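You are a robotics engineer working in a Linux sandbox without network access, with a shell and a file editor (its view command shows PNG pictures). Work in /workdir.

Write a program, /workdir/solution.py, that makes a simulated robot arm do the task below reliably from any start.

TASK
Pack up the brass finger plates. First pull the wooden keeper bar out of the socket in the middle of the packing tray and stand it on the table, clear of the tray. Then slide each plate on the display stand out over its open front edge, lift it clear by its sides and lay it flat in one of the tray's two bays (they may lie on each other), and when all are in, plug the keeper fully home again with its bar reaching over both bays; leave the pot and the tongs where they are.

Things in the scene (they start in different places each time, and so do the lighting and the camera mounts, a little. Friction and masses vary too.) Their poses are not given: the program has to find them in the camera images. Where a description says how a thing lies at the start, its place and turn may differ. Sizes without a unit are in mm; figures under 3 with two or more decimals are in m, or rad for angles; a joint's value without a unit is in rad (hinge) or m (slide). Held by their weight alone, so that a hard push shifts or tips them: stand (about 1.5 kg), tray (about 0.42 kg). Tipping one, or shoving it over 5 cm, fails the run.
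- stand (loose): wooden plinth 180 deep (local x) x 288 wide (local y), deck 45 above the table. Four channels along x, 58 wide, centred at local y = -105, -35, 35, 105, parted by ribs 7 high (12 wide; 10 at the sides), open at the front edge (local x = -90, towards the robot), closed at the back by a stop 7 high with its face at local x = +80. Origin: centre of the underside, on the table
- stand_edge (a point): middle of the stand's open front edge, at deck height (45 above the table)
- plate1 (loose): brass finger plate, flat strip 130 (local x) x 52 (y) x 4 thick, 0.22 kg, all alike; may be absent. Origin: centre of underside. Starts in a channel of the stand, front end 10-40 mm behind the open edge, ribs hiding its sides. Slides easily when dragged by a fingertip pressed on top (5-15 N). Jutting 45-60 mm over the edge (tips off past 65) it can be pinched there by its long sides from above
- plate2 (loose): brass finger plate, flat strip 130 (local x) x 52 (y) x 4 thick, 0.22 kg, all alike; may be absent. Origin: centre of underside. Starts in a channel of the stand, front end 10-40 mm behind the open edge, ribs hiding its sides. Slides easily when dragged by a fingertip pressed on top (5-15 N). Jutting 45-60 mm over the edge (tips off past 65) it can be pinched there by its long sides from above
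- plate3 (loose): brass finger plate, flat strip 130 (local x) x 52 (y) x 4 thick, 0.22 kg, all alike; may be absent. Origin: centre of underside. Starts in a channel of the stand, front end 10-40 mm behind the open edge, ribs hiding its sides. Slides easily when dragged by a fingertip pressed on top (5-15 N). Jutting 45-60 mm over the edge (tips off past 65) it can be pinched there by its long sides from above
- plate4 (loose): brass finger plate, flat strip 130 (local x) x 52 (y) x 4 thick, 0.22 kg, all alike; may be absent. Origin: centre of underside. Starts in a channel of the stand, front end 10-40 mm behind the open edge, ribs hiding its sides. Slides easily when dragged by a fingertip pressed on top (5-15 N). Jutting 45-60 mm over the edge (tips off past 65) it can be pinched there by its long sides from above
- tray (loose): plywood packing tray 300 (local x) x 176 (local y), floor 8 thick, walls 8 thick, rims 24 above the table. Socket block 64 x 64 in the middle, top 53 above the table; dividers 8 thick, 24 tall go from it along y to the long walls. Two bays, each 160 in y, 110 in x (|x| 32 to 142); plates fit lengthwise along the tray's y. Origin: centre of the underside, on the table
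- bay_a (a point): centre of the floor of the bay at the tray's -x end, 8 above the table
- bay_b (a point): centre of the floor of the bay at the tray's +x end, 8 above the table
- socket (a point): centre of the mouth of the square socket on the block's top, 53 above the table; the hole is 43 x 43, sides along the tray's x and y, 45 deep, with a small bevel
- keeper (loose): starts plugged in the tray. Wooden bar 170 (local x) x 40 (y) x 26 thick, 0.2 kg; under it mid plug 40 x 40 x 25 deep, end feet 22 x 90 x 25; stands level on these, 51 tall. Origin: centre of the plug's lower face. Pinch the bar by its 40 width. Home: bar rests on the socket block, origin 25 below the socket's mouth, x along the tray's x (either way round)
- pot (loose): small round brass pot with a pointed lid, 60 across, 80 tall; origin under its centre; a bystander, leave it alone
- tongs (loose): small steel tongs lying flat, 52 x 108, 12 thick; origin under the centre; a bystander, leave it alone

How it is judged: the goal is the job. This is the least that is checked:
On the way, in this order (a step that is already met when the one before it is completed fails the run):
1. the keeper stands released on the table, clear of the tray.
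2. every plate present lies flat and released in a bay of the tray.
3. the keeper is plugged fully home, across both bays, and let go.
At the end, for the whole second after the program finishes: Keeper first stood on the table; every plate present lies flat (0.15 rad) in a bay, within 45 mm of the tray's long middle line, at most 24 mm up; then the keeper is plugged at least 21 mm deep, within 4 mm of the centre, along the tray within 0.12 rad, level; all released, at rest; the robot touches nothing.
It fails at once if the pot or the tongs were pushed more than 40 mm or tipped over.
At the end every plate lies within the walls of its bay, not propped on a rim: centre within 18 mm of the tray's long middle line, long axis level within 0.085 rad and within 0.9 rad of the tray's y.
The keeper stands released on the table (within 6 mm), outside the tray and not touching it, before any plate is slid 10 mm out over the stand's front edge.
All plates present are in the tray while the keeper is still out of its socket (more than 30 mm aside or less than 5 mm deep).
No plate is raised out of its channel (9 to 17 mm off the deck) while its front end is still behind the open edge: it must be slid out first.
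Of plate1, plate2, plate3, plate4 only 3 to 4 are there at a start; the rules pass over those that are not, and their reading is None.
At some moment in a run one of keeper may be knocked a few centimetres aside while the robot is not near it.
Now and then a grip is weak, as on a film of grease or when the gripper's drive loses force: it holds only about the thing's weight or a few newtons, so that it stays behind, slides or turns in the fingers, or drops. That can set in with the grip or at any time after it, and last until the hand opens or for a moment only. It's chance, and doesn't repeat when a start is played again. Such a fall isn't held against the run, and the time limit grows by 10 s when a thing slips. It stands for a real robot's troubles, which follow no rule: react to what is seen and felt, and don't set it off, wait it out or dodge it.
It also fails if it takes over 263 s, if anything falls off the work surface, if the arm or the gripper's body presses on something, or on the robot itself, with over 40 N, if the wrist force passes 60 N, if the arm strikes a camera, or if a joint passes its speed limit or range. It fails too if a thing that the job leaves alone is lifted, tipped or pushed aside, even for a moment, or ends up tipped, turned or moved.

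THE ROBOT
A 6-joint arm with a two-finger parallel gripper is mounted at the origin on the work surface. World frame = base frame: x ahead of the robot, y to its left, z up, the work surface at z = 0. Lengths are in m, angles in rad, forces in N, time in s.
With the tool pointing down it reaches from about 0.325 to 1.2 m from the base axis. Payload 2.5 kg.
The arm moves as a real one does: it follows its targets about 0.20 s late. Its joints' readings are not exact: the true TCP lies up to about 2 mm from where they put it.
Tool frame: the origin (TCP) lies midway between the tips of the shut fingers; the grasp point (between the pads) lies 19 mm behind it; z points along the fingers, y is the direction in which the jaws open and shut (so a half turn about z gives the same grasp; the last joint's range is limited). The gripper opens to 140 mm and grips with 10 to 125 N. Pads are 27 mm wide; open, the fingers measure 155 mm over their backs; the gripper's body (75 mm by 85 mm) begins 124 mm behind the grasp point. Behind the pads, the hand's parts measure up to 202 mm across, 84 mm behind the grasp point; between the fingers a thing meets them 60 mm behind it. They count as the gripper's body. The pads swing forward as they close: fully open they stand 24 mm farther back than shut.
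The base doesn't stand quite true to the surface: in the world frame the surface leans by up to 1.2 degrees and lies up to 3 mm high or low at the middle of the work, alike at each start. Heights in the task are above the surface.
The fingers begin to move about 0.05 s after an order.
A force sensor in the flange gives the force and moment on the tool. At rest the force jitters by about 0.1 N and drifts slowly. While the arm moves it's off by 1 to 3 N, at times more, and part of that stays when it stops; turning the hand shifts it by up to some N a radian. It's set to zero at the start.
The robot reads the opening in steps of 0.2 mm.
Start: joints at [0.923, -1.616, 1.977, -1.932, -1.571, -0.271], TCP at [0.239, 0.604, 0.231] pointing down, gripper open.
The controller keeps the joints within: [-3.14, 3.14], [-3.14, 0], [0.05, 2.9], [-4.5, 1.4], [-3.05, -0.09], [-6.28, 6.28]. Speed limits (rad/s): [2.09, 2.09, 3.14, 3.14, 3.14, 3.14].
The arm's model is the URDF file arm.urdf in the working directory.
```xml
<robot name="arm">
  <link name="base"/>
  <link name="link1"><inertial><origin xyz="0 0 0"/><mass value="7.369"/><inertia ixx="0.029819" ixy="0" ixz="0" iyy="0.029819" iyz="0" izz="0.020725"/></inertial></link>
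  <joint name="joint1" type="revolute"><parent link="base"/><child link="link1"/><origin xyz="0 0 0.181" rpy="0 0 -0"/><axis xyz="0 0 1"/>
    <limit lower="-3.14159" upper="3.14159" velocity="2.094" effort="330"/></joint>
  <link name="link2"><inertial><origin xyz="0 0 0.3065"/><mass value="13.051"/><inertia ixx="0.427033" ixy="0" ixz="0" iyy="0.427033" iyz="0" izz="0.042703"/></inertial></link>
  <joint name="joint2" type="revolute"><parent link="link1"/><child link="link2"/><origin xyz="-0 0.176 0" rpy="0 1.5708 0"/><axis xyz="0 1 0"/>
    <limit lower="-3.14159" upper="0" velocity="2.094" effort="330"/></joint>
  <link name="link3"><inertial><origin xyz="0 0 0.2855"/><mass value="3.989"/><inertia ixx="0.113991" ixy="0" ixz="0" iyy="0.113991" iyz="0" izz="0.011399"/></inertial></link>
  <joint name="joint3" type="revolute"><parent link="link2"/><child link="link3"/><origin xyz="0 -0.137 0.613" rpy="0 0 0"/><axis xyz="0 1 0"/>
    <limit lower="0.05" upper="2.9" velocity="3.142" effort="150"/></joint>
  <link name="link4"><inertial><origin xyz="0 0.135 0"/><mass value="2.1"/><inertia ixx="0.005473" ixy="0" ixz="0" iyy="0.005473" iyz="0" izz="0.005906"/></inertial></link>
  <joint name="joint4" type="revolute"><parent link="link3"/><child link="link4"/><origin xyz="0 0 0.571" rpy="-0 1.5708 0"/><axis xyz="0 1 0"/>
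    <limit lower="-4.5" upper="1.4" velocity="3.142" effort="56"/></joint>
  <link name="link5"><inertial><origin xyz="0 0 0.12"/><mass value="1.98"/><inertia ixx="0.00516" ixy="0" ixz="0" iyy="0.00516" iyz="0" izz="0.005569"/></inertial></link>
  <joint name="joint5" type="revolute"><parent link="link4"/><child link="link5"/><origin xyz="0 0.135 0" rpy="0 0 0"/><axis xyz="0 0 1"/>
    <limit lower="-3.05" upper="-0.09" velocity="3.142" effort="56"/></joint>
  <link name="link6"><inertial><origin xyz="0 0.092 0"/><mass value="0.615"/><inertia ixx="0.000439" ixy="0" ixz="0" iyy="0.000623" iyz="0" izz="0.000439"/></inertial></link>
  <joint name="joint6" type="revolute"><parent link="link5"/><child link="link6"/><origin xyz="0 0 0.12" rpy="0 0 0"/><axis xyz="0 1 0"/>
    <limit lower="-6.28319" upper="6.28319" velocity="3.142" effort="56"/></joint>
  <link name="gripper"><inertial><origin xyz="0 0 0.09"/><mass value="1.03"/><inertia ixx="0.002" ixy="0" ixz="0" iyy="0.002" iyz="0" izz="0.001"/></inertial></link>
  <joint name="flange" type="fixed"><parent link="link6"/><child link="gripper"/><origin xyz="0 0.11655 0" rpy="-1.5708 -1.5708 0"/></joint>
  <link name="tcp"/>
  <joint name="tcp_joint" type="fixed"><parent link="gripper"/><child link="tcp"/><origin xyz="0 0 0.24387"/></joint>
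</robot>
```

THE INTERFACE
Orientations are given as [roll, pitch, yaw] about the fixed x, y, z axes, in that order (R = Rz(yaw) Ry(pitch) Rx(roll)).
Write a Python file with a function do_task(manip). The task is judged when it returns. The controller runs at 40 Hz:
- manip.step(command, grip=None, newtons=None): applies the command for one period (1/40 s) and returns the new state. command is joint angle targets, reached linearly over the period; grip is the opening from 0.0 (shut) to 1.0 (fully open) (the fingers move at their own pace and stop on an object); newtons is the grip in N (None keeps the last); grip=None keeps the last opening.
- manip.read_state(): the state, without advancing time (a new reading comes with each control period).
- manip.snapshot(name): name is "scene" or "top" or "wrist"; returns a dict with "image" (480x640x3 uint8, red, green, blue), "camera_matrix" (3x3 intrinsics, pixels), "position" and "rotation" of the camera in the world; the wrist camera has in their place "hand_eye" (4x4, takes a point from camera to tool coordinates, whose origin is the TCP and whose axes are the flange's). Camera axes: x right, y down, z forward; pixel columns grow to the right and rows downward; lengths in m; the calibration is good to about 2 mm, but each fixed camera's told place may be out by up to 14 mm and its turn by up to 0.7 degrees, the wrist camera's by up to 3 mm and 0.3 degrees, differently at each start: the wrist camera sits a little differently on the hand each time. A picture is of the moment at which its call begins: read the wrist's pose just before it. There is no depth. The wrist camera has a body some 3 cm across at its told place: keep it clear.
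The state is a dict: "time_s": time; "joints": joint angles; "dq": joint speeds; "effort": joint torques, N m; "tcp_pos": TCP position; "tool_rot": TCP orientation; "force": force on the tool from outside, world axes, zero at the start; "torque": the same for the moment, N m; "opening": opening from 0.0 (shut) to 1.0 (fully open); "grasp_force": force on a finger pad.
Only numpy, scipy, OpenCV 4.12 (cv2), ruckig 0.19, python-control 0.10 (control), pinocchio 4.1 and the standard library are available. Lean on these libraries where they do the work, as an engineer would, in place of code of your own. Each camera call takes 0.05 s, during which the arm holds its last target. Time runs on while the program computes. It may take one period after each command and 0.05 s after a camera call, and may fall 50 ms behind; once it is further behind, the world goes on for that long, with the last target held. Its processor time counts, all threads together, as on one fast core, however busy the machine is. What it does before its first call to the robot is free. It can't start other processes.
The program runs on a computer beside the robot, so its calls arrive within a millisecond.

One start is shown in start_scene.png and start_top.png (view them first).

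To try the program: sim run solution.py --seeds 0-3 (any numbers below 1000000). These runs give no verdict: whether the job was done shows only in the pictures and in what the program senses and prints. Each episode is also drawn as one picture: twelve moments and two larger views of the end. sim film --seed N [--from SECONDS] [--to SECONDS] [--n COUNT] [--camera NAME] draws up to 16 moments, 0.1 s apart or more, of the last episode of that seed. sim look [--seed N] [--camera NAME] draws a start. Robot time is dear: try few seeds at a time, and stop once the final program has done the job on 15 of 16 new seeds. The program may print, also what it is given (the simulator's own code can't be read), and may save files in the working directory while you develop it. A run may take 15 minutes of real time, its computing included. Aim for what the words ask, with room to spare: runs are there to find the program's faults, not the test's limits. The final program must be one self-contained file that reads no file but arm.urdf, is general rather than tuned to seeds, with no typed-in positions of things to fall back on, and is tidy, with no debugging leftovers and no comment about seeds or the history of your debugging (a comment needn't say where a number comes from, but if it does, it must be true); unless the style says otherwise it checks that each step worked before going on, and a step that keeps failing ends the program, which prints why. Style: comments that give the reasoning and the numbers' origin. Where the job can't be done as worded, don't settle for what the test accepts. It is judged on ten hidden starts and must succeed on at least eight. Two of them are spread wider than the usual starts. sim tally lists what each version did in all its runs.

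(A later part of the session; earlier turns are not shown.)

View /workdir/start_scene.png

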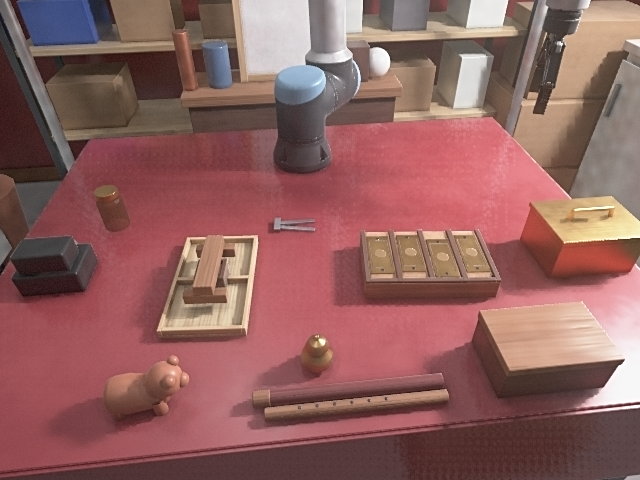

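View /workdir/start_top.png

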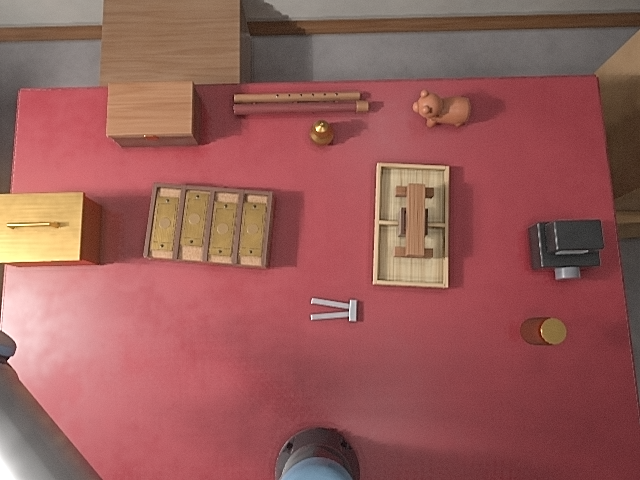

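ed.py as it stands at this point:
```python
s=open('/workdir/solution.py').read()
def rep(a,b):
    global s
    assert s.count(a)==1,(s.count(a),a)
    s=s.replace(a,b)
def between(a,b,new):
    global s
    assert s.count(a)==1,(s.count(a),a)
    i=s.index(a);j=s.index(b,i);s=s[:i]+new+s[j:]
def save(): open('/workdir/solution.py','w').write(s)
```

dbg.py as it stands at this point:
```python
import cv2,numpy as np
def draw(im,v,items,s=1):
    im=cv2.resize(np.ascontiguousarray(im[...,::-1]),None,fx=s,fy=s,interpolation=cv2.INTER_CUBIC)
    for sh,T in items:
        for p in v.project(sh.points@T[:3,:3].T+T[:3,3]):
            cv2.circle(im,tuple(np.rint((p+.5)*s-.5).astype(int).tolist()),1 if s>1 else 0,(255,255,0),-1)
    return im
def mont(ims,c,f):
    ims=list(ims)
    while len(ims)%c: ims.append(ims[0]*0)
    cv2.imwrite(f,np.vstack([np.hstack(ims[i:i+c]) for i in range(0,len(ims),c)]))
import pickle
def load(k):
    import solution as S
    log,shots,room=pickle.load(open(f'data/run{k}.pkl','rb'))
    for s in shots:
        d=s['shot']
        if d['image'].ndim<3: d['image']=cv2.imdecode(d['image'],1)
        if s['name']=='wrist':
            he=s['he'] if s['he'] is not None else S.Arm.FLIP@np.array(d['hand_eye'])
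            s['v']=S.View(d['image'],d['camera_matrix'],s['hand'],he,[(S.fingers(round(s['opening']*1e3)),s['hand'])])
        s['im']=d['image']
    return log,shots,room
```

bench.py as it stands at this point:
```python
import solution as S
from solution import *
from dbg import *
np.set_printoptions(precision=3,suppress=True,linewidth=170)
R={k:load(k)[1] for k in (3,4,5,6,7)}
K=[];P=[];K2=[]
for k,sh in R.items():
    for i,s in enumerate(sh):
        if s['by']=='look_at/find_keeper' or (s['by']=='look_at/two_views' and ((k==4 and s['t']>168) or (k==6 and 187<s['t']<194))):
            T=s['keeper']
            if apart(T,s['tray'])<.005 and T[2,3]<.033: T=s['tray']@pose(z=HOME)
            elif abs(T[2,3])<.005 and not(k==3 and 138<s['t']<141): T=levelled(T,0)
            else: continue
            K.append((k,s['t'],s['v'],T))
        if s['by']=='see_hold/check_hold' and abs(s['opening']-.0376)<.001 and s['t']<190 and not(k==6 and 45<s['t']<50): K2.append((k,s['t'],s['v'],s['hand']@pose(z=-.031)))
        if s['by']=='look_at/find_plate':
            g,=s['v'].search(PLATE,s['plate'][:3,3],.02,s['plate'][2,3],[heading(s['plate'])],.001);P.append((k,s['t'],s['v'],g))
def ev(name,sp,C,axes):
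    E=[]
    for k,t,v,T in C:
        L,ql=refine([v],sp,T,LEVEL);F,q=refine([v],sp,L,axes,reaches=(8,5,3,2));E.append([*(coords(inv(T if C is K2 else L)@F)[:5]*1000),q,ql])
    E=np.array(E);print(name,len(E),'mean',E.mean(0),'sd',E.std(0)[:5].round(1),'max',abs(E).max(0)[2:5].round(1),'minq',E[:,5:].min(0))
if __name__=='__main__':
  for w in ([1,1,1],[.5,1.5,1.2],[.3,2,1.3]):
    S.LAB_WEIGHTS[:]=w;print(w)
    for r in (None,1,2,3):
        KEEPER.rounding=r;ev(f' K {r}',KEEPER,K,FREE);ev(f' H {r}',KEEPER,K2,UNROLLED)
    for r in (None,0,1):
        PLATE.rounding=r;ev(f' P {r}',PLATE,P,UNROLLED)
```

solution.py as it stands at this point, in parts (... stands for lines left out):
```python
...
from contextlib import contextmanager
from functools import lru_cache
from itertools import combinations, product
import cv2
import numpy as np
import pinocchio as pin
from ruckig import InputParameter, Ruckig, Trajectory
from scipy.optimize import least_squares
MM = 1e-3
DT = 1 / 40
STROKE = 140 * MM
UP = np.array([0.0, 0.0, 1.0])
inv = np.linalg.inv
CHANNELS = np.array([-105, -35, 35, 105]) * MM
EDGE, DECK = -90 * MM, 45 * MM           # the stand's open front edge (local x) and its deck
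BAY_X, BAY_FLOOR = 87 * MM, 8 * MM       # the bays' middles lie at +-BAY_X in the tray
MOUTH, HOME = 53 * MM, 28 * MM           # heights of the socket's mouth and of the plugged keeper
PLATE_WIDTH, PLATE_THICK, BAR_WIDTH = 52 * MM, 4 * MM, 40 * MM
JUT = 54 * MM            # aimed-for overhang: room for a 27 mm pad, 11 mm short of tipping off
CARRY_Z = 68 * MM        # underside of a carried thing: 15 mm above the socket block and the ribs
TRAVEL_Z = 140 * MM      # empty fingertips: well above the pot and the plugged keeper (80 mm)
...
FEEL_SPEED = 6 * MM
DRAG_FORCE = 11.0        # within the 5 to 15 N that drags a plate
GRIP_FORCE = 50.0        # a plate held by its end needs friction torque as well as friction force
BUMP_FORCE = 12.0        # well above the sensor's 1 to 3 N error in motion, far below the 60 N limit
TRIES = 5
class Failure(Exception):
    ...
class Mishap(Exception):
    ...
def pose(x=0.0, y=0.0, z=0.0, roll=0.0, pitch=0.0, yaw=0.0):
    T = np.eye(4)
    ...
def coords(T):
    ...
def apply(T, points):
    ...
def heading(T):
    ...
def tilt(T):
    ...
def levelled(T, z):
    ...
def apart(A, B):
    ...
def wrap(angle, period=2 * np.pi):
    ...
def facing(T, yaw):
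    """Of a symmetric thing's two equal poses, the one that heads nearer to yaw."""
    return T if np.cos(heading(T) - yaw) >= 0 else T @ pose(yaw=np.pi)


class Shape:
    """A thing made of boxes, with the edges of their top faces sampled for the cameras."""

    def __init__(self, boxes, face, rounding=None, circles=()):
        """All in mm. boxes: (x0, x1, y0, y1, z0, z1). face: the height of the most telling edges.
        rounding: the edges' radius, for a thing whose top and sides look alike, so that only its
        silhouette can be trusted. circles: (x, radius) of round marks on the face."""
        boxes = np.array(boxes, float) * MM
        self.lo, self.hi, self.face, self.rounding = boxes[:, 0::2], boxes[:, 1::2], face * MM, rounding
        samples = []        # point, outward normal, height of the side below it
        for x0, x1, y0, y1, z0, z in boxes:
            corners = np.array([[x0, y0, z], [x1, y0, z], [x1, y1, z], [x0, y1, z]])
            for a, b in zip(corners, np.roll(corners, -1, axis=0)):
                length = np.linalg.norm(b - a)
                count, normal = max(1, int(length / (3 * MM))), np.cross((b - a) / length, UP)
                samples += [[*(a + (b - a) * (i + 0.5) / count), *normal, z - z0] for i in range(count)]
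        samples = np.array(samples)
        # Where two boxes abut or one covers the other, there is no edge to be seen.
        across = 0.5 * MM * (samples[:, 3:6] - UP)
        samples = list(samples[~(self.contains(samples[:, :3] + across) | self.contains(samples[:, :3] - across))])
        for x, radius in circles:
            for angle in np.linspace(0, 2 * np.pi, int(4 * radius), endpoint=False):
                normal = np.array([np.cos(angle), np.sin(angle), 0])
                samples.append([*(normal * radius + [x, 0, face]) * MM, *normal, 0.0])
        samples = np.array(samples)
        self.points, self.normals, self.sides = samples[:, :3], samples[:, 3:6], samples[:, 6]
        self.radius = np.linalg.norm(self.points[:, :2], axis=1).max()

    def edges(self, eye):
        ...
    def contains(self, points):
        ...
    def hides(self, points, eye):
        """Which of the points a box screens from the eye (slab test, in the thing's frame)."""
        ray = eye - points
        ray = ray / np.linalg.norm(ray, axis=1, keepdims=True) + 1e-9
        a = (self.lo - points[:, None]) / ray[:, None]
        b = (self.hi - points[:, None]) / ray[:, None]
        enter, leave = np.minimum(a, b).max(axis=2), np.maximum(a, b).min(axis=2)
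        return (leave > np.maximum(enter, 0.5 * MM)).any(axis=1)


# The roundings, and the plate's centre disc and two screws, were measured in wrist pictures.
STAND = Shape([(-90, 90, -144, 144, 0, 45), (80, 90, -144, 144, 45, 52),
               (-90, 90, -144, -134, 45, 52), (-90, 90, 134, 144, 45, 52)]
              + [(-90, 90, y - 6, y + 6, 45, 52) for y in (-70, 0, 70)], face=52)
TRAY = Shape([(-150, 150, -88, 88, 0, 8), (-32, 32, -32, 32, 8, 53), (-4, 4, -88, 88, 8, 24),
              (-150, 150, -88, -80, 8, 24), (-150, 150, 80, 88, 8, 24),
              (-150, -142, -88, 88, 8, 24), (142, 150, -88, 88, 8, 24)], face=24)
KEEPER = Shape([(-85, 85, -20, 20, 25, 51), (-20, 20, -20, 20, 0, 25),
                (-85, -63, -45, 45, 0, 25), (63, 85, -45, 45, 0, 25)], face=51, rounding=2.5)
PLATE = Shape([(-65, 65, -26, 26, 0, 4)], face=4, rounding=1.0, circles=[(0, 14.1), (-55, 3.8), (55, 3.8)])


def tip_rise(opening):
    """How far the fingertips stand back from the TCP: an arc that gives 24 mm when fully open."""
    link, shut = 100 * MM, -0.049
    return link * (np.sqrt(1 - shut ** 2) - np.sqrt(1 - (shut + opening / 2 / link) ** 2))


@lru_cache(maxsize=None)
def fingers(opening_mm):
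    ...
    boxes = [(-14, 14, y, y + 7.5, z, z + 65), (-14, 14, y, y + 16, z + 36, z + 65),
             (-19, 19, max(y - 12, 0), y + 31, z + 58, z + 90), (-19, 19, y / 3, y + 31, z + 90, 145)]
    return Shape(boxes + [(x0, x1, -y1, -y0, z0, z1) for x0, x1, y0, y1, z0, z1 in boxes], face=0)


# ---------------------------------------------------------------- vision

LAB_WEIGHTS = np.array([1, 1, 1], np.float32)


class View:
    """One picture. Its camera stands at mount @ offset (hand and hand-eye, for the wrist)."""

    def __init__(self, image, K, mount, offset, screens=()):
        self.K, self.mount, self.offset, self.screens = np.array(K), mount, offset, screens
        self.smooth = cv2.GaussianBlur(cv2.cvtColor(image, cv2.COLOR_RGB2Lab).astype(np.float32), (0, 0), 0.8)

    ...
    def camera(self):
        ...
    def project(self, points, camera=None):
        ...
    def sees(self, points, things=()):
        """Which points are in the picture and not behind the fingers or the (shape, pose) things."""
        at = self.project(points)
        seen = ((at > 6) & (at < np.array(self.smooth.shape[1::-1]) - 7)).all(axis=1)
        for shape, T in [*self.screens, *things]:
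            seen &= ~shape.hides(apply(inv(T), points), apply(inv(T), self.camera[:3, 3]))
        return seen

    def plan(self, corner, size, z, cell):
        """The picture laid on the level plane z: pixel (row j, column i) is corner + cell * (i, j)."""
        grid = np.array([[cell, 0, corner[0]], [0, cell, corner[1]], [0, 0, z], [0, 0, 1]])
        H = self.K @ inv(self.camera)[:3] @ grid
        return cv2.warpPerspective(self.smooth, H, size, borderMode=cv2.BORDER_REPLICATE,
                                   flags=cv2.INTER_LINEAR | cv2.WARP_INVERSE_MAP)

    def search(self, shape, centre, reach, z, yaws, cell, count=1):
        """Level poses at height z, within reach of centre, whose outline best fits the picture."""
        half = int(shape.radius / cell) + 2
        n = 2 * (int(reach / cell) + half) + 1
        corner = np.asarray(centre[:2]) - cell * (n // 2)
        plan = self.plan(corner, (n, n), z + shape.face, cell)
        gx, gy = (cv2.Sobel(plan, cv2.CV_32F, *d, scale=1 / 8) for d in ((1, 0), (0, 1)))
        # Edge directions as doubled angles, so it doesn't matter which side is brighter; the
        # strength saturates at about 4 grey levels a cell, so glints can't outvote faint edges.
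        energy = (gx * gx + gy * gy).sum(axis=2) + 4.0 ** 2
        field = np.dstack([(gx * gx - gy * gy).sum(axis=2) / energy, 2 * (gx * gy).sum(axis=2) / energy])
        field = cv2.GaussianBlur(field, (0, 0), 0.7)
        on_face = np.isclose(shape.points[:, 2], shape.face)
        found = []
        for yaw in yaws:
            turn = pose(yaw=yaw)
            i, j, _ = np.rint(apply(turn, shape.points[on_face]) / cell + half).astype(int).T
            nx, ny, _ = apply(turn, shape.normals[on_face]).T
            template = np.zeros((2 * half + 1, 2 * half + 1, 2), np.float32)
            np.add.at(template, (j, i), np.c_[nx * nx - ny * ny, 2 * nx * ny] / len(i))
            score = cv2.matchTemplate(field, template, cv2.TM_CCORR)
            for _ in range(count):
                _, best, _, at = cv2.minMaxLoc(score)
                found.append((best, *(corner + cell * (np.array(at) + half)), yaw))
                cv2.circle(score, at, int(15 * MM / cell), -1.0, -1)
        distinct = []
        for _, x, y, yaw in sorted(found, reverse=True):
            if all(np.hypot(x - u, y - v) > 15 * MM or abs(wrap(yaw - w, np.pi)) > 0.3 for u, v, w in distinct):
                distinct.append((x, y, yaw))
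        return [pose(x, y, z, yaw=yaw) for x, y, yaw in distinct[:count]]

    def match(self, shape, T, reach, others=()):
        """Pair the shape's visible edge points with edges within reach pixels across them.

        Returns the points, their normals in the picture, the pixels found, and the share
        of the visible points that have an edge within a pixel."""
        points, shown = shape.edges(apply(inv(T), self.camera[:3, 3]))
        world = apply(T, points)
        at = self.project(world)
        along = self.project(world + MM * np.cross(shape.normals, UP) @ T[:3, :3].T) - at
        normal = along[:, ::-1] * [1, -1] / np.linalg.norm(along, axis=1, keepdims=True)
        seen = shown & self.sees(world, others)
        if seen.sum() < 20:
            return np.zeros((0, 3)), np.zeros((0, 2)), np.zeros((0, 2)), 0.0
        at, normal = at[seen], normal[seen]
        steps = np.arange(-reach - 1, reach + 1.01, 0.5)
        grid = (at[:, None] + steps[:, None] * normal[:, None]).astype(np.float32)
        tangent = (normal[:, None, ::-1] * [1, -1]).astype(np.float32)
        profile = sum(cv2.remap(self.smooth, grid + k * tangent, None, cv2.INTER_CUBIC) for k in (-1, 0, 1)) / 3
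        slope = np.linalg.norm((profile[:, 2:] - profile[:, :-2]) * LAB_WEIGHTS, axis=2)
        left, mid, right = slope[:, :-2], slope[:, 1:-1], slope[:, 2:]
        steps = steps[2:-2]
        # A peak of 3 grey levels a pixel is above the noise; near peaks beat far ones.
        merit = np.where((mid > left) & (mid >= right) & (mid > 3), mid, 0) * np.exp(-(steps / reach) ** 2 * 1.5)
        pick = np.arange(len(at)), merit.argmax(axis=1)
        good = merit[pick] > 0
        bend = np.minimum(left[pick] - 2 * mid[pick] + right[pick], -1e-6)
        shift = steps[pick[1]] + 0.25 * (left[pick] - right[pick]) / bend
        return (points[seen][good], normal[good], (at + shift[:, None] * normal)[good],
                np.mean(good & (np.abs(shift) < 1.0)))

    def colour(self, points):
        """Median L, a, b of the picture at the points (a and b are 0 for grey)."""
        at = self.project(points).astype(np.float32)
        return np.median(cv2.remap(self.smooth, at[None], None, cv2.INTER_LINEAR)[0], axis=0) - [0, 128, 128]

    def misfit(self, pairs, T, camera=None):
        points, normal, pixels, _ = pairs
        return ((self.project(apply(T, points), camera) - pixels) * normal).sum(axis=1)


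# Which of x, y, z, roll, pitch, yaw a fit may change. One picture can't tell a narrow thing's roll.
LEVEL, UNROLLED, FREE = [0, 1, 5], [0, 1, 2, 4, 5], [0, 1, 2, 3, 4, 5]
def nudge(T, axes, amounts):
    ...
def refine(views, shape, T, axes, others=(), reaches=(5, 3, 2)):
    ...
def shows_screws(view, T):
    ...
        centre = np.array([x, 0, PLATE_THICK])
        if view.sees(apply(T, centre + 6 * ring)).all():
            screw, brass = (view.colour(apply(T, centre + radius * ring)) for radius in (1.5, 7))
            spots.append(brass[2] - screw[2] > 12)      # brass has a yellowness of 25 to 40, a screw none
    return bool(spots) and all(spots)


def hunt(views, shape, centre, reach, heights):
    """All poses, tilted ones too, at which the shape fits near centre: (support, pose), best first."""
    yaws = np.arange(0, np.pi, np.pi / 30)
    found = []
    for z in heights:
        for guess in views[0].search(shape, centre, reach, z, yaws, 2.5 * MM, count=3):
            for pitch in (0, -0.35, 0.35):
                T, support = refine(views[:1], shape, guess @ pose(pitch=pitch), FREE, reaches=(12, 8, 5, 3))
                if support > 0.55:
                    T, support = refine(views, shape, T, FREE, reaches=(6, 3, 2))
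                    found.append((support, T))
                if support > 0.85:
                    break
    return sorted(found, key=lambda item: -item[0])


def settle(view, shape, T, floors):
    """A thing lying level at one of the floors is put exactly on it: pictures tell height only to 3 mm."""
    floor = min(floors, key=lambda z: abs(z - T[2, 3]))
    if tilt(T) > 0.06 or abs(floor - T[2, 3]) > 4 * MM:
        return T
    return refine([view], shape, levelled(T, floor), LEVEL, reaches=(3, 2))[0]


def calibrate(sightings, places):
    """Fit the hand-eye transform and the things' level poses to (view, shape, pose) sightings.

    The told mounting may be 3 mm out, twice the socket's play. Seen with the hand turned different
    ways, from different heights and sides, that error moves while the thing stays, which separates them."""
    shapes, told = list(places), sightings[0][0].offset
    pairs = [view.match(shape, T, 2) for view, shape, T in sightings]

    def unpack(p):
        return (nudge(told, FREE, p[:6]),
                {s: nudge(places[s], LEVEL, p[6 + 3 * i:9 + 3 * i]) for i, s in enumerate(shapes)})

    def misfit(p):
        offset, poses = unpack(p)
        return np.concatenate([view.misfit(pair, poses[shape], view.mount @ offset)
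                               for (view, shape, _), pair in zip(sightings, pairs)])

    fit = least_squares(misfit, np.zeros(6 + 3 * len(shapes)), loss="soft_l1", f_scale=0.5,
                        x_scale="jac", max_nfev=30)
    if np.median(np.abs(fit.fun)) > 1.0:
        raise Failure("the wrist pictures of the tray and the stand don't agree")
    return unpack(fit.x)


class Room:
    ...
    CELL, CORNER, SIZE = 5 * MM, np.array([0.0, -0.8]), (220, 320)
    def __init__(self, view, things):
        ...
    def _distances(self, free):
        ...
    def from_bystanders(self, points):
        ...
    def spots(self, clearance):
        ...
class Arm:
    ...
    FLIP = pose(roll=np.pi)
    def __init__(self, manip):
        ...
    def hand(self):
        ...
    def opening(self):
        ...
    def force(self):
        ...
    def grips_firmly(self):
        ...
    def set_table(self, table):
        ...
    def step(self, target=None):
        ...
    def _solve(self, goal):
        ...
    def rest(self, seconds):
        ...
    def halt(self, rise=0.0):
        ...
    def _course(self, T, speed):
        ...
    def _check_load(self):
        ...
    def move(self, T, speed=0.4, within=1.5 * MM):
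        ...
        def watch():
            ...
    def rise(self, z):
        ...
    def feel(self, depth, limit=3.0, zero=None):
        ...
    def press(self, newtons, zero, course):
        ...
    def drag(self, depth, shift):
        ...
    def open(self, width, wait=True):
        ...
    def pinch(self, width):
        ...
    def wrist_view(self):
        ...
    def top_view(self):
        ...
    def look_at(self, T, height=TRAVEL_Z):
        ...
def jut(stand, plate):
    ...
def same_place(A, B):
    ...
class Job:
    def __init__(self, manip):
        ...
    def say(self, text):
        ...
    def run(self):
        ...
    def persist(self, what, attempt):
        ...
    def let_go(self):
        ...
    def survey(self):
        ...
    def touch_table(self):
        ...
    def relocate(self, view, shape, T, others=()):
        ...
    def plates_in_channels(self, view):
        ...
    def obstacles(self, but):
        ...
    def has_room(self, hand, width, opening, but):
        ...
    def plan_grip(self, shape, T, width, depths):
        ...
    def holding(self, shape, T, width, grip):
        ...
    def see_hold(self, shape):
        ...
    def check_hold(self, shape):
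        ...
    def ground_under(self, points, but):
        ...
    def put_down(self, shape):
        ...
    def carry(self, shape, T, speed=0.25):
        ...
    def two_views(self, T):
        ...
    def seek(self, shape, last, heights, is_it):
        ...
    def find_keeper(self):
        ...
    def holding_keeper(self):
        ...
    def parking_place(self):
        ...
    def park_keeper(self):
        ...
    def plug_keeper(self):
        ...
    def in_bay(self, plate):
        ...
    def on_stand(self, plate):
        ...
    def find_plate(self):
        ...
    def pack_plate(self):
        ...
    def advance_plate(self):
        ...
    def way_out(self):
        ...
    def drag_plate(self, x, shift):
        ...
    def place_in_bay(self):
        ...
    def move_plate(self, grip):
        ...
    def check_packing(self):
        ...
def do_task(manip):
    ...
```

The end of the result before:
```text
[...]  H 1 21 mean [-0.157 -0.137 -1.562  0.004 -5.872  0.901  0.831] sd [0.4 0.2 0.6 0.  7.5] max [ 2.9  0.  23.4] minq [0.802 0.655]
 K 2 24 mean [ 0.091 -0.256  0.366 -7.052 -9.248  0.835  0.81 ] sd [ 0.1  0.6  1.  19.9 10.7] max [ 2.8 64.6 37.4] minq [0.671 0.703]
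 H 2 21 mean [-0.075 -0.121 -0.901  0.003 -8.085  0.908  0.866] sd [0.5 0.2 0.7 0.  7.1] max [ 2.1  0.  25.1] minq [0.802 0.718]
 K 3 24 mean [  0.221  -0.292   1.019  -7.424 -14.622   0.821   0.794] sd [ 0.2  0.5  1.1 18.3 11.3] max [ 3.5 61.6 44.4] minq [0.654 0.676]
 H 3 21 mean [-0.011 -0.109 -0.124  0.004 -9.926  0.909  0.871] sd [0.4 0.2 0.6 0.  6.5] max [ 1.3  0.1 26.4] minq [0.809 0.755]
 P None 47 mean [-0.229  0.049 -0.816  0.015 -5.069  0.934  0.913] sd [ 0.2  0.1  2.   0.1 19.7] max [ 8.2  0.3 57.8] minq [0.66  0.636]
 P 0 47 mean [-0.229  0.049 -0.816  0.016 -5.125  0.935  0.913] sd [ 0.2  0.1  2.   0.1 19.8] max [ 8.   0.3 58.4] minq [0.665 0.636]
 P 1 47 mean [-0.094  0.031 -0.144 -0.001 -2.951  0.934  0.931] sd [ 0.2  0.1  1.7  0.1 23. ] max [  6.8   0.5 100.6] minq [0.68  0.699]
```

```bash
cd /workdir; python3 - <<'E'
from ed import *
rep("LAB_WEIGHTS = np.array([1, 1, 1], np.float32)\n\n\n","")
rep("* LAB_WEIGHTS","* shape.tones")
rep("rounding=None, circles=()):","rounding=None, circles=(), tones=(1, 1, 1)):")
rep('''circles: (x, radius) of round marks on the face."""''','''circles: (x, radius) of round marks on the face.
        tones: how much lightness, redness and yellowness count towards an edge."""
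        self.tones = np.array(tones, np.float32)''')
rep("face=51, rounding=2.5)","face=51, rounding=2.5,\n               tones=(0.3, 2, 1.3))     # its grain and its shadow change lightness, its outline colour")
rep("z + shape.face, cell)","z + shape.face, cell) * shape.tones")
between("def hunt(","def calibrate(",'''def hunt(views, shape, centre, reach, heights):
    """Poses near centre, tilted ones too, at which the shape fits: (support, pose), the best first."""
    found = []
    for z, view in product(heights, views):
        for guess in view.search(shape, centre, reach, z, np.arange(0, np.pi, np.pi / 30), 2.5 * MM, count=3):
            face = pose(z=shape.face)
            for roll, pitch in ((0, 0), (0, -0.35), (0, 0.35), (-0.35, 0), (0.35, 0)):
                start = guess @ face @ pose(roll=roll, pitch=pitch) @ inv(face)
                T, support = refine([view], shape, start, FREE, reaches=(12, 8, 5, 3))
                if support > 0.55:
                    T, support = refine(views, shape, T, FREE, reaches=(12, 8, 5, 3, 2))
                    found.append((support, T))
                if support > 0.8 or support < 0.3:
                    break
    return sorted(found, key=lambda item: -item[0])


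def settle(views, shape, T, floors):
    """Lay T level on the nearest of the floors if the pictures fit that about as well.
    By themselves they leave the height open by some 4 mm and the tilt by some 0.07 rad."""
    floor = min(floors, key=lambda z: abs(z - T[2, 3]))
    if tilt(T) > 0.13 or abs(floor - T[2, 3]) > 7 * MM:
        return T
    level, support = refine(views, shape, levelled(T, floor), LEVEL)
    return level if support > refine(views, shape, T, FREE, reaches=())[1] - 0.2 else T


''')
save()
E
cat > t6.py <<'E'
from solution import *
from dbg import *
import time
np.set_printoptions(precision=3,suppress=True,linewidth=170)
ims=[]
for k in (3,4,5,6,7):
    sh=load(k)[1];tv=[s for s in sh if s['by']=='look_at/two_views']
    for a,b in zip(tv[::2],tv[1::2]):
        prev=[s for s in sh if s['t']<a['t'] and s['by']!='look_at/two_views'][-1]
        sp=KEEPER if prev['by']=='look_at/find_keeper' else PLATE
        c=(a['hand']@pose(.045,.05))[:3,3];t=time.time()
        f=hunt([a['v'],b['v']],sp,c,.15,(.005,.045))
        if sp is PLATE:
            oth=[a['stand']@T for T in a['waiting']]+[a['tray']@T for T in a['packed']]
            f=[x for x in f if any(shows_screws(s['v'],x[1]) for s in (a,b)) and not any(same_place(x[1],o) for o in oth)]
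        d=[]
        for q,T in f:
            if all(apart(T,U)>.01 for _,U in d): d.append((q,T))
        print(k,round(a['t']),'K' if sp is KEEPER else 'P',round(time.time()-t,1),[(round(q,2),coords(T)) for q,T in d[:2]])
        if sp is KEEPER and k>5 and f: ims+=[draw(s['im'],s['v'],[(sp,f[0][1])]) for s in (a,)]
mont(ims[:12],3,'m1.png')
E
python3 t6.py
```

View /workdir/m1.png

```text
3 93 P 10.6 [(0.97, array([ 0.477, -0.306,  0.045, -0.01 , -0.01 ,  0.156])), (0.62, array([ 0.585, -0.284,  0.057,  0.038, -0.002,  0.177]))]
3 140 K 4.8 [(0.83, array([ 0.267,  0.459, -0.   , -0.002, -0.   , -0.043]))]
4 169 K 8.0 [(0.84, array([ 0.492, -0.147,  0.029,  0.001, -0.   ,  2.993])), (0.65, array([ 0.382, -0.124, -0.021, -0.604, -0.019,  1.397]))]
5 50 K 7.4 [(0.8, array([ 0.627, -0.441, -0.002,  0.01 ,  0.003,  2.906])), (0.41, array([ 0.69 , -0.389,  0.056, -0.044,  0.265,  1.416]))]
5 53 K 4.3 [(0.86, array([ 0.628, -0.441, -0.001,  0.007,  0.012,  2.905]))]
5 87 P 10.2 [(0.99, array([ 0.482,  0.083, -0.   ,  0.024, -0.003,  2.98 ]))]
5 91 P 7.5 [(0.93, array([ 0.483,  0.081,  0.001, -0.021,  0.016,  2.979])), (0.53, array([ 0.544,  0.218,  0.03 , -0.051,  0.053,  2.967]))]
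5 101 P 9.8 [(1.0, array([ 0.485,  0.042,  0.001, -0.022,  0.016,  2.983]))]
5 140 P 10.4 []
5 144 P 9.5 [(0.79, array([ 0.469, -0.228,  0.005,  0.417, -0.041,  1.344]))]
5 147 P 7.1 []
5 151 P 4.7 [(1.0, array([ 0.573, -0.062,  0.001, -0.025,  0.002,  1.363]))]
5 155 P 4.9 [(1.0, array([ 0.573, -0.062,  0.001,  0.016,  0.   ,  1.364]))]
6 72 P 15.7 []
6 76 P 11.4 []
6 79 P 14.5 []
6 83 P 11.3 []
6 86 P 8.8 [(0.98, array([ 0.428, -0.242,  0.   ,  0.048, -0.01 ,  0.464]))]
6 90 P 10.5 [(1.0, array([ 0.428, -0.242,  0.001,  0.043, -0.013,  0.463]))]
6 126 P 8.0 [(1.0, array([ 0.509, -0.014,  0.001,  0.028, -0.012,  0.574]))]
6 165 P 7.1 [(0.96, array([ 0.374,  0.215,  0.014, -0.115, -0.031,  1.399]))]
6 188 K 7.1 [(0.74, array([0.457, 0.196, 0.028, 0.009, 0.013, 2.939])), (0.61, array([ 0.358,  0.219, -0.   , -0.777, -0.033,  1.355]))]
6 192 K 7.0 [(0.75, array([0.457, 0.196, 0.028, 0.011, 0.018, 2.939])), (0.45, array([ 0.432,  0.185,  0.047, -0.698,  0.01 ,  2.94 ]))]
6 204 K 8.1 [(0.6, array([ 0.363,  0.214,  0.014, -0.827,  0.066,  1.401])), (0.54, array([ 0.46 ,  0.188,  0.039, -0.079, -0.008,  2.943]))]
6 207 K 8.0 [(0.86, array([ 0.459,  0.206,  0.044, -0.603, -0.   ,  2.942])), (0.62, array([ 0.586,  0.176, -0.004, -0.09 , -0.105,  1.389]))]
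6 210 K 7.2 [(0.64, array([0.455, 0.183, 0.04 , 0.015, 0.003, 2.935])), (0.53, array([ 0.462,  0.213, -0.011, -0.139, -0.013,  2.936]))]
6 213 K 7.3 [(0.59, array([ 0.553,  0.219,  0.039, -0.208, -0.004,  2.94 ])), (0.54, array([ 0.551,  0.208,  0.053,  0.036, -0.002,  2.938]))]
7 71 P 6.1 [(1.0, array([ 0.524, -0.055,  0.   ,  0.044, -0.01 ,  0.126]))]
7 75 P 11.0 [(1.0, array([ 0.524, -0.055,  0.001,  0.027, -0.01 ,  0.126]))]
7 113 P 9.7 []
7 116 P 10.1 []
7 121 P 6.4 []
7 124 P 9.5 []
7 128 P 7.2 [(0.98, array([ 0.564,  0.027,  0.   , -0.045, -0.009,  1.331]))]
7 131 P 5.9 [(0.98, array([ 0.564,  0.027,  0.   , -0.011, -0.01 ,  1.33 ]))]
7 185 K 4.4 [(0.56, array([ 0.656,  0.254,  0.053,  1.034, -0.059,  2.927])), (0.56, array([ 0.669,  0.313,  0.017, -0.483, -0.013,  2.914]))]
7 188 K 6.1 [(0.47, array([ 0.704,  0.24 , -0.015, -0.096, -0.185,  1.362]))]
7 191 K 7.1 [(0.74, array([0.411, 0.306, 0.019, 0.015, 0.226, 3.012])), (0.6, array([ 0.584,  0.241,  0.073, -0.599,  0.058,  2.977]))]
7 194 K 5.9 [(0.73, array([0.41 , 0.306, 0.018, 0.029, 0.234, 3.012])), (0.57, array([0.432, 0.303, 0.024, 0.033, 0.216, 3.012]))]
7 202 K 7.8 [(0.75, array([0.409, 0.305, 0.018, 0.029, 0.233, 3.008])), (0.58, array([0.431, 0.302, 0.024, 0.034, 0.215, 3.008]))]
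```

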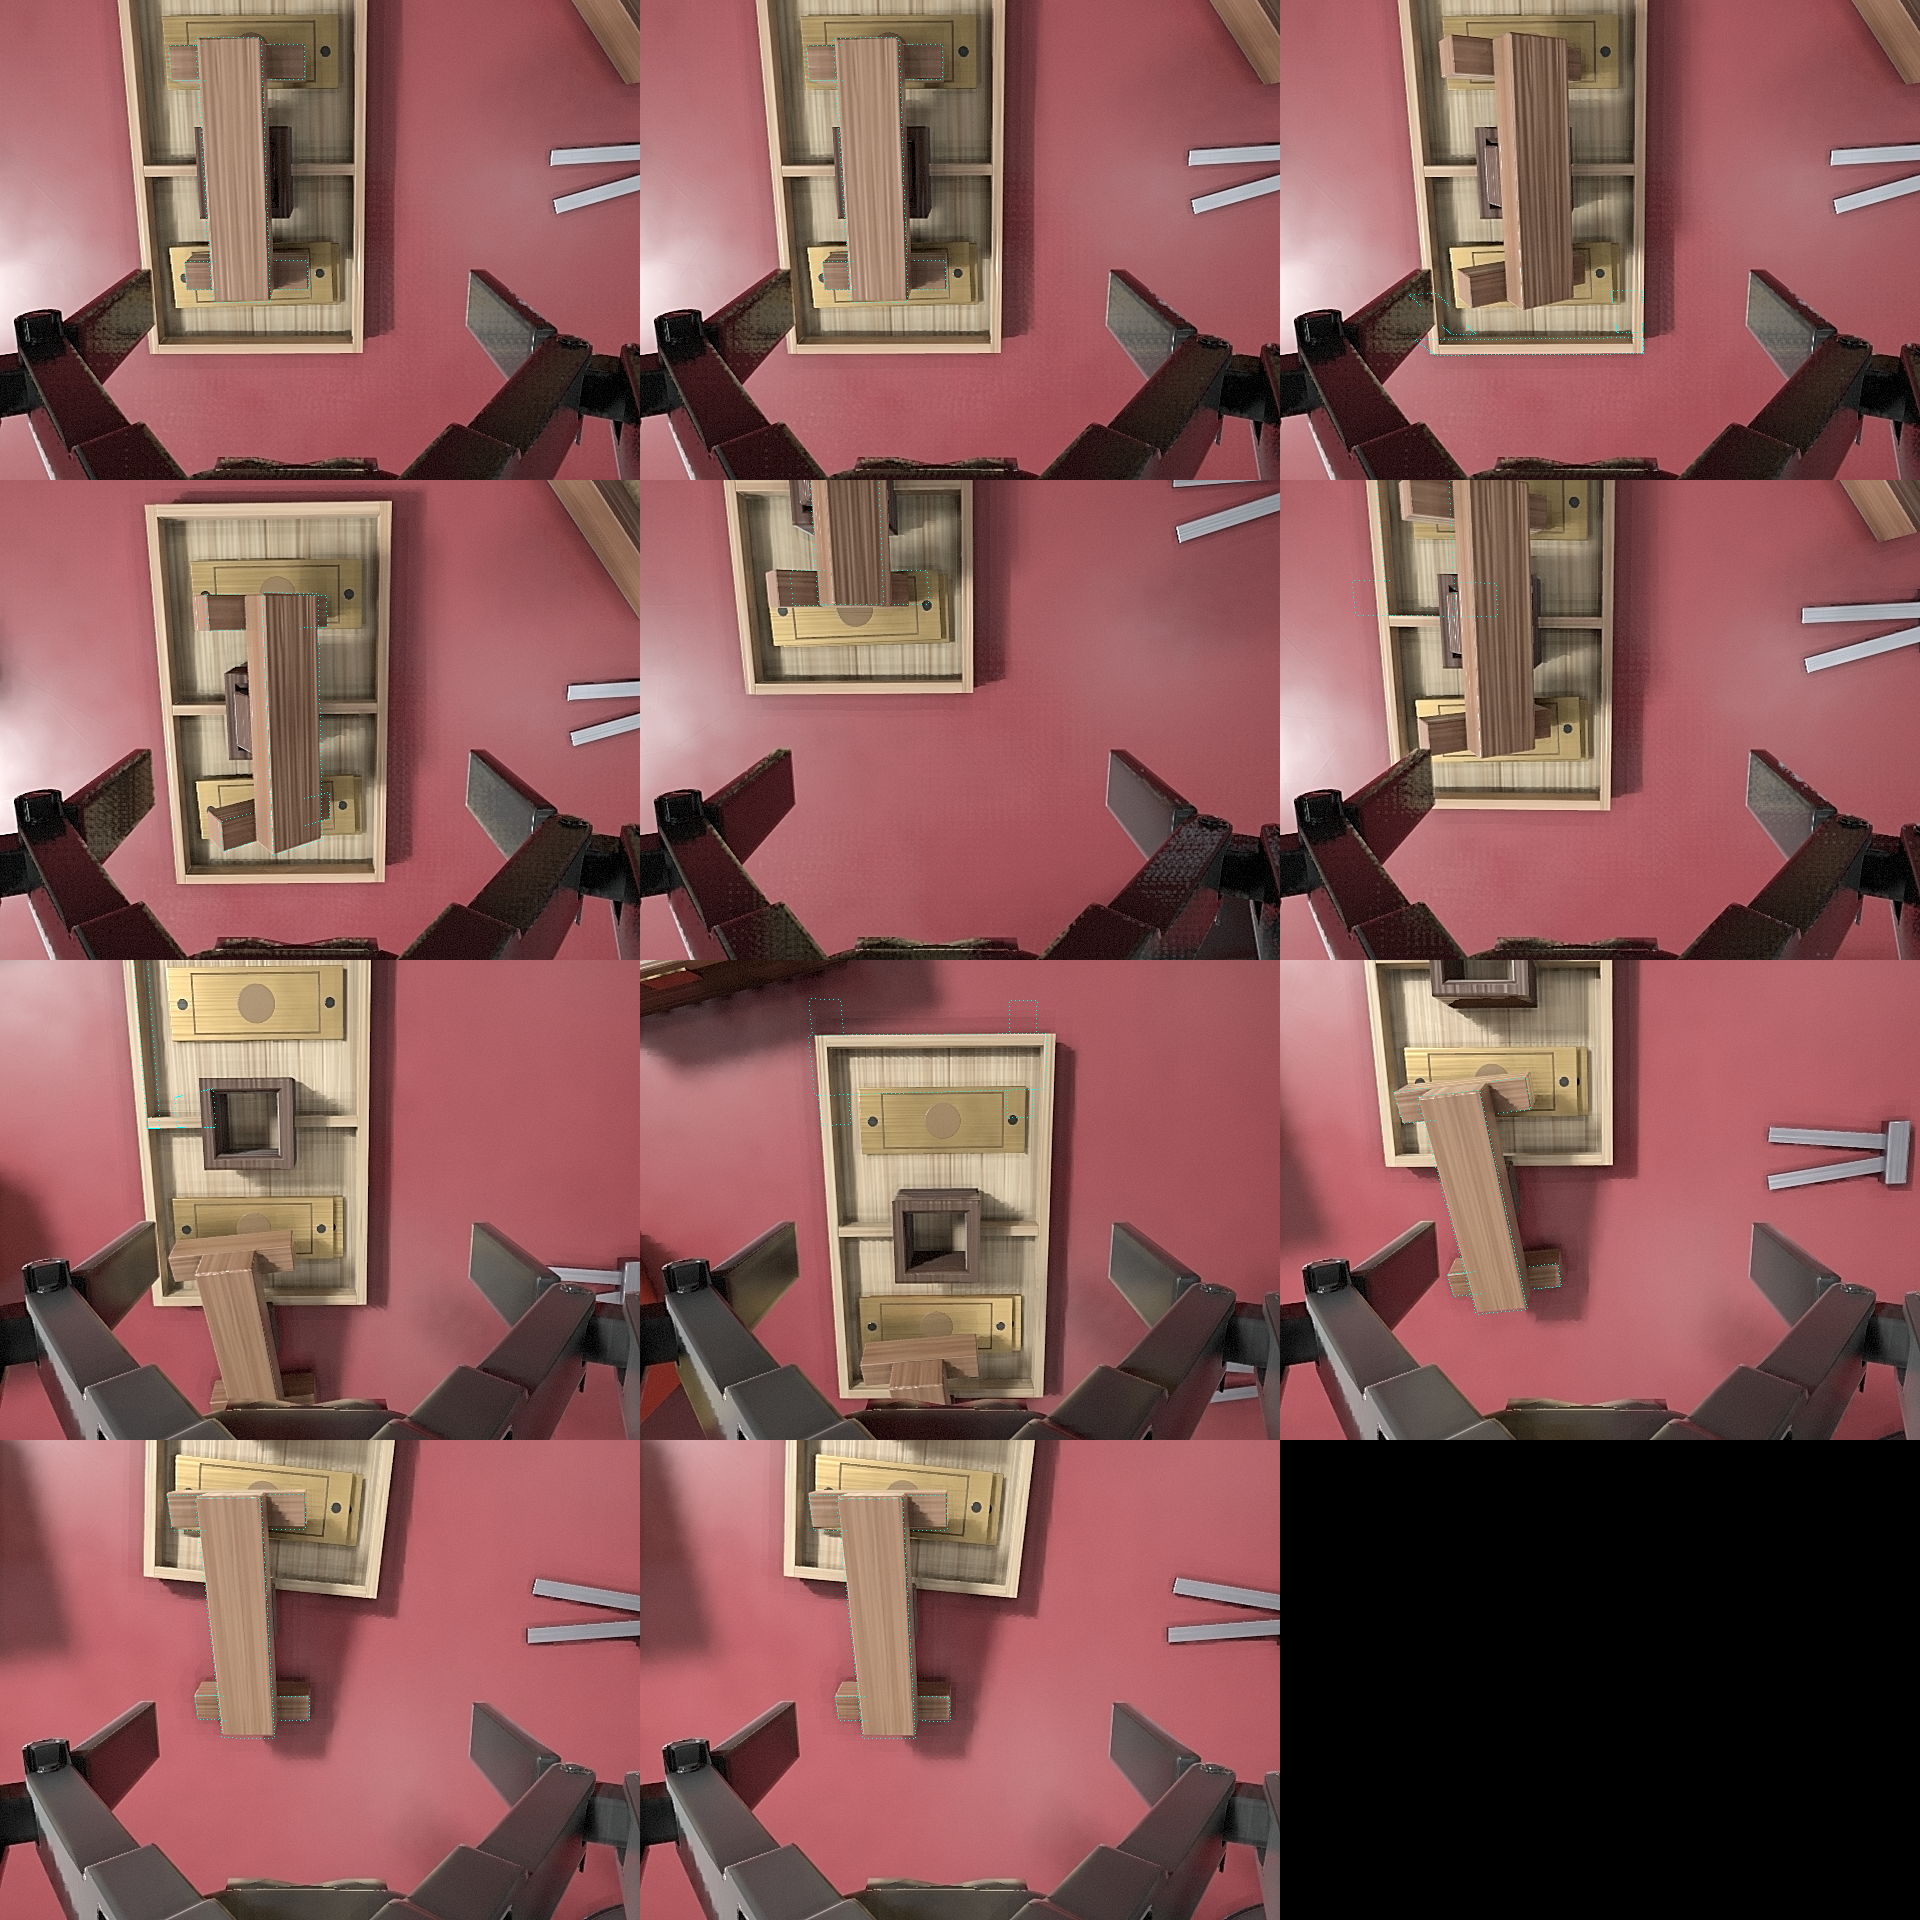

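```bash
cd /workdir; python3 - <<'E'
from ed import *
between("    def plan(self","    def search(",'''    def _from_plan(self, corner, z, cell):
        grid = np.array([[cell, 0, corner[0]], [0, cell, corner[1]], [0, 0, z], [0, 0, 1]])
        return self.K @ inv(self.camera)[:3] @ grid

    def plan(self, corner, size, z, cell, image=None):
        """The picture laid on the level plane z: pixel (row j, column i) is corner + cell * (i, j)."""
        grid = np.array([[cell, 0, corner[0]], [0, cell, corner[1]], [0, 0, z], [0, 0, 1]])
        return cv2.warpPerspective(self.smooth if image is None else image, self.K @ inv(self.camera)[:3] @ grid,
                                   size, flags=cv2.INTER_LINEAR | cv2.WARP_INVERSE_MAP,
                                   borderMode=cv2.BORDER_REPLICATE)

''')
between("    def _from_plan","    def plan(self","")
rep("yaws, cell, count=1):","yaws, cell, count=1, known=()):")
rep('''whose outline best fits the picture."""''','''whose outline best fits the picture.
        Edges that the known (shape, pose) things account for count for less."""''')
rep("        field = cv2.GaussianBlur(field, (0, 0), 0.7)\n","""        weight = np.ones(self.smooth.shape[:2], np.float32)
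        for other, T in known:
            for u, v in self.project(apply(T, other.points)).astype(int).tolist():
                cv2.circle(weight, (u, v), 5, 0.3, -1)
        field *= self.plan(corner, (n, n), z + shape.face, cell, weight)[..., None]
        field = cv2.GaussianBlur(field, (0, 0), 0.7)
""")
between("def hunt(","def settle(",'''def has_hue(view, T, hue):
    """Whether the keeper's bar, if at T, has the hue that it was first seen with."""
    points = apply(T, BAR_TOP)
    hues = [view.hue(point) for point in points[view.sees(points), None]]
    # The tray's plywood and the deck are 0.2 rad or more yellower, the table 0.6 rad redder.
    return len(hues) > 3 and np.mean(np.abs(np.array(hues) - hue) < 0.15) > 0.7


def hunt(views, shape, centre, known, is_it):
    """The best pose within 150 mm of centre that is_it() accepts, tilted ones too, and its support."""
    best, face = (None, 0.0), pose(z=shape.face)
    yaws = np.arange(0, np.pi, np.pi / 30)
    # Things come to rest on the table, or up to 50 mm above it on the stand or the socket block.
    for view, z in product(views, (5 * MM, 45 * MM)):
        guesses = view.search(shape, centre, 0.15, z, yaws, 2.5 * MM, count=4, known=known)
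        for roll, pitch in ((0, 0), (0, -0.35), (0, 0.35), (-0.45, 0), (0.45, 0)):
            for guess in list(guesses):
                start = guess @ face @ pose(roll=roll, pitch=pitch) @ inv(face)
                T, support = refine([view], shape, start, FREE, reaches=(12, 8, 5, 3))
                if support < 0.5 or not is_it(view, T):
                    continue
                T, support = refine(views, shape, T, FREE, reaches=(12, 8, 5, 3, 2))
                if support > best[1] and is_it(view, T):
                    best = T, support
                if best[1] > 0.8:
                    return best
        if best[1] > 0.7:
            break
    return best


''')
rep("for guess in list(guesses):","for guess in guesses:")
rep("    def misfit(self",'''    def hue(self, points):
        _, red, yellow = self.colour(points)
        return np.arctan2(yellow, red)

    def misfit(self''')
rep("\n\ndef tip_rise","BAR_TOP = np.array(list(product(range(-75, 76, 25), (-12, 0, 12), [51]))) * MM\n\n\ndef tip_rise")
save()
E
cat > t6.py <<'E'
from solution import *
from dbg import *
import time
np.set_printoptions(precision=3,suppress=True,linewidth=170)
ims=[]
for k in (3,4,5,6,7):
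    sh=load(k)[1];tv=[s for s in sh if s['by']=='look_at/two_views']
    hue=sh[4]['v'].hue(apply(sh[6]['keeper'],BAR_TOP))
    print('hues',round(hue,2),[round(s['v'].hue(apply(s['keeper'],BAR_TOP)),2) for s in sh if s['by']=='look_at/find_keeper'],'rim',sh[6]['v'].hue(apply(sh[6]['tray'],[[.1,.084,.024],[.05,.084,.024],[.1,-.084,.024]])))
    for a,b in zip(tv[::2],tv[1::2]):
        prev=[s for s in sh if s['t']<a['t'] and s['by']!='look_at/two_views'][-1]
        sp=KEEPER if prev['by']=='look_at/find_keeper' else PLATE
        c=(a['hand']@pose(.045,.05))[:3,3];t=time.time()
        oth=[a['stand']@T for T in a['waiting']]+[a['tray']@T for T in a['packed']]
        known=[(STAND,a['stand']),(TRAY,a['tray'])]+[(PLATE,o) for o in oth]
        f=(lambda v,T:shows_screws(v,T) and not any(same_place(T,o) for o in oth)) if sp is PLATE else (lambda v,T:has_hue(v,T,hue))
        T,q=hunt([a['v'],b['v']],sp,c,known,f)
        print(k,round(a['t']),'K' if sp is KEEPER else 'P',round(time.time()-t,1),c[:2],round(q,2),None if T is None else coords(T))
E
python3 t6.py
```

```text
hues 0.98 [np.float64(0.98), np.float64(0.95), np.float64(0.34), np.float64(0.98)] rim 1.3619511597068723
3 93 P 2.2 [ 0.477 -0.305] 0.96 [ 0.477 -0.306  0.045 -0.01  -0.01   0.156]
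3 140 K 0.8 [0.292 0.5  ] 0.83 [ 0.267  0.459 -0.    -0.002 -0.    -0.043]
hues 1.08 [np.float64(1.07), np.float64(1.05), np.float64(1.04), np.float64(1.07)] rim 1.2885468422496527
4 169 K 6.2 [ 0.493 -0.147] 0.84 [ 0.492 -0.147  0.029  0.001 -0.     2.993]
hues 1.13 [np.float64(1.13), np.float64(0.33), np.float64(1.14), np.float64(1.15), np.float64(1.14)] rim 1.3640965343908482
5 50 K 2.4 [ 0.727 -0.525] 0.79 [ 0.627 -0.441 -0.002  0.009  0.003  2.906]
5 53 K 1.2 [ 0.627 -0.44 ] 0.86 [ 0.628 -0.441 -0.001  0.007  0.012  2.905]
5 87 P 1.0 [0.547 0.005] 0.99 [ 0.482  0.083 -0.     0.024 -0.003  2.98 ]
5 91 P 1.0 [0.482 0.082] 0.93 [ 0.483  0.081  0.001 -0.02   0.016  2.979]
5 101 P 1.0 [0.484 0.041] 1.0 [ 0.485  0.042  0.001 -0.022  0.016  2.983]
5 140 P 6.2 [ 0.643 -0.269] 0.0 None
5 144 P 2.0 [ 0.523 -0.269] 0.79 [ 0.469 -0.228  0.005  0.417 -0.041  1.344]
5 147 P 4.9 [ 0.762 -0.269] 0.0 None
5 151 P 0.6 [ 0.643 -0.119] 1.0 [ 0.573 -0.062  0.001 -0.025  0.002  1.363]
5 155 P 0.6 [ 0.573 -0.062] 1.0 [ 0.573 -0.062  0.001  0.016  0.     1.364]
hues 1.07 [np.float64(1.06), np.float64(1.06), np.float64(1.07), np.float64(1.07), np.float64(1.05)] rim 1.2847611243375
6 72 P 9.0 [ 0.527 -0.007] 0.0 None
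6 76 P 7.1 [ 0.408 -0.007] 0.0 None
6 79 P 10.3 [ 0.647 -0.007] 0.0 None
6 83 P 7.0 [0.528 0.142] 0.0 None
6 86 P 0.6 [ 0.527 -0.157] 0.98 [ 0.428 -0.242  0.     0.048 -0.01   0.464]
6 90 P 0.7 [ 0.428 -0.242] 1.0 [ 0.428 -0.242  0.001  0.043 -0.013  0.463]
6 126 P 0.9 [0.531 0.003] 1.0 [ 0.509 -0.014  0.001  0.028 -0.012  0.574]
6 165 P 1.0 [0.372 0.218] 0.97 [ 0.374  0.215  0.014 -0.091 -0.023  1.398]
6 188 K 6.0 [0.457 0.196] 0.76 [0.457 0.196 0.029 0.006 0.012 2.939]
6 192 K 4.5 [0.457 0.195] 0.74 [0.457 0.196 0.028 0.011 0.019 2.938]
6 204 K 7.8 [0.458 0.197] 0.56 [ 0.43   0.17   0.043  0.543 -0.002  2.943]
6 207 K 3.6 [0.506 0.205] 0.86 [ 0.459  0.206  0.044 -0.603 -0.     2.942]
6 210 K 1.5 [0.338 0.196] 0.85 [ 0.46   0.205  0.045 -0.583  0.018  2.948]
6 213 K 9.4 [0.432 0.177] 0.66 [ 0.462  0.163  0.043  0.539 -0.007  2.946]
hues 1.11 [np.float64(1.11), np.float64(1.12), np.float64(1.12), np.float64(1.42), np.float64(1.11)] rim 1.418950730169195
7 71 P 0.9 [0.554 0.002] 1.0 [ 0.524 -0.055  0.     0.044 -0.01   0.126]
7 75 P 1.0 [ 0.524 -0.055] 1.0 [ 0.524 -0.055  0.001  0.027 -0.01   0.126]
7 113 P 5.5 [0.655 0.238] 0.0 None
7 116 P 7.2 [0.536 0.238] 0.0 None
7 121 P 6.9 [0.775 0.238] 0.0 None
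7 124 P 7.1 [0.655 0.387] 0.0 None
7 128 P 0.6 [0.655 0.088] 0.98 [ 0.564  0.027  0.    -0.045 -0.009  1.331]
7 131 P 0.8 [0.564 0.027] 0.98 [ 0.564  0.027  0.    -0.011 -0.01   1.33 ]
7 185 K 4.5 [0.569 0.264] 0.0 None
7 188 K 4.7 [0.661 0.276] 0.0 None
7 191 K 1.8 [0.449 0.264] 0.74 [0.411 0.306 0.019 0.015 0.226 3.012]
7 194 K 6.8 [0.413 0.305] 0.72 [0.41  0.306 0.018 0.028 0.234 3.012]
7 202 K 3.0 [0.412 0.305] 0.75 [0.409 0.305 0.018 0.029 0.233 3.008]
```

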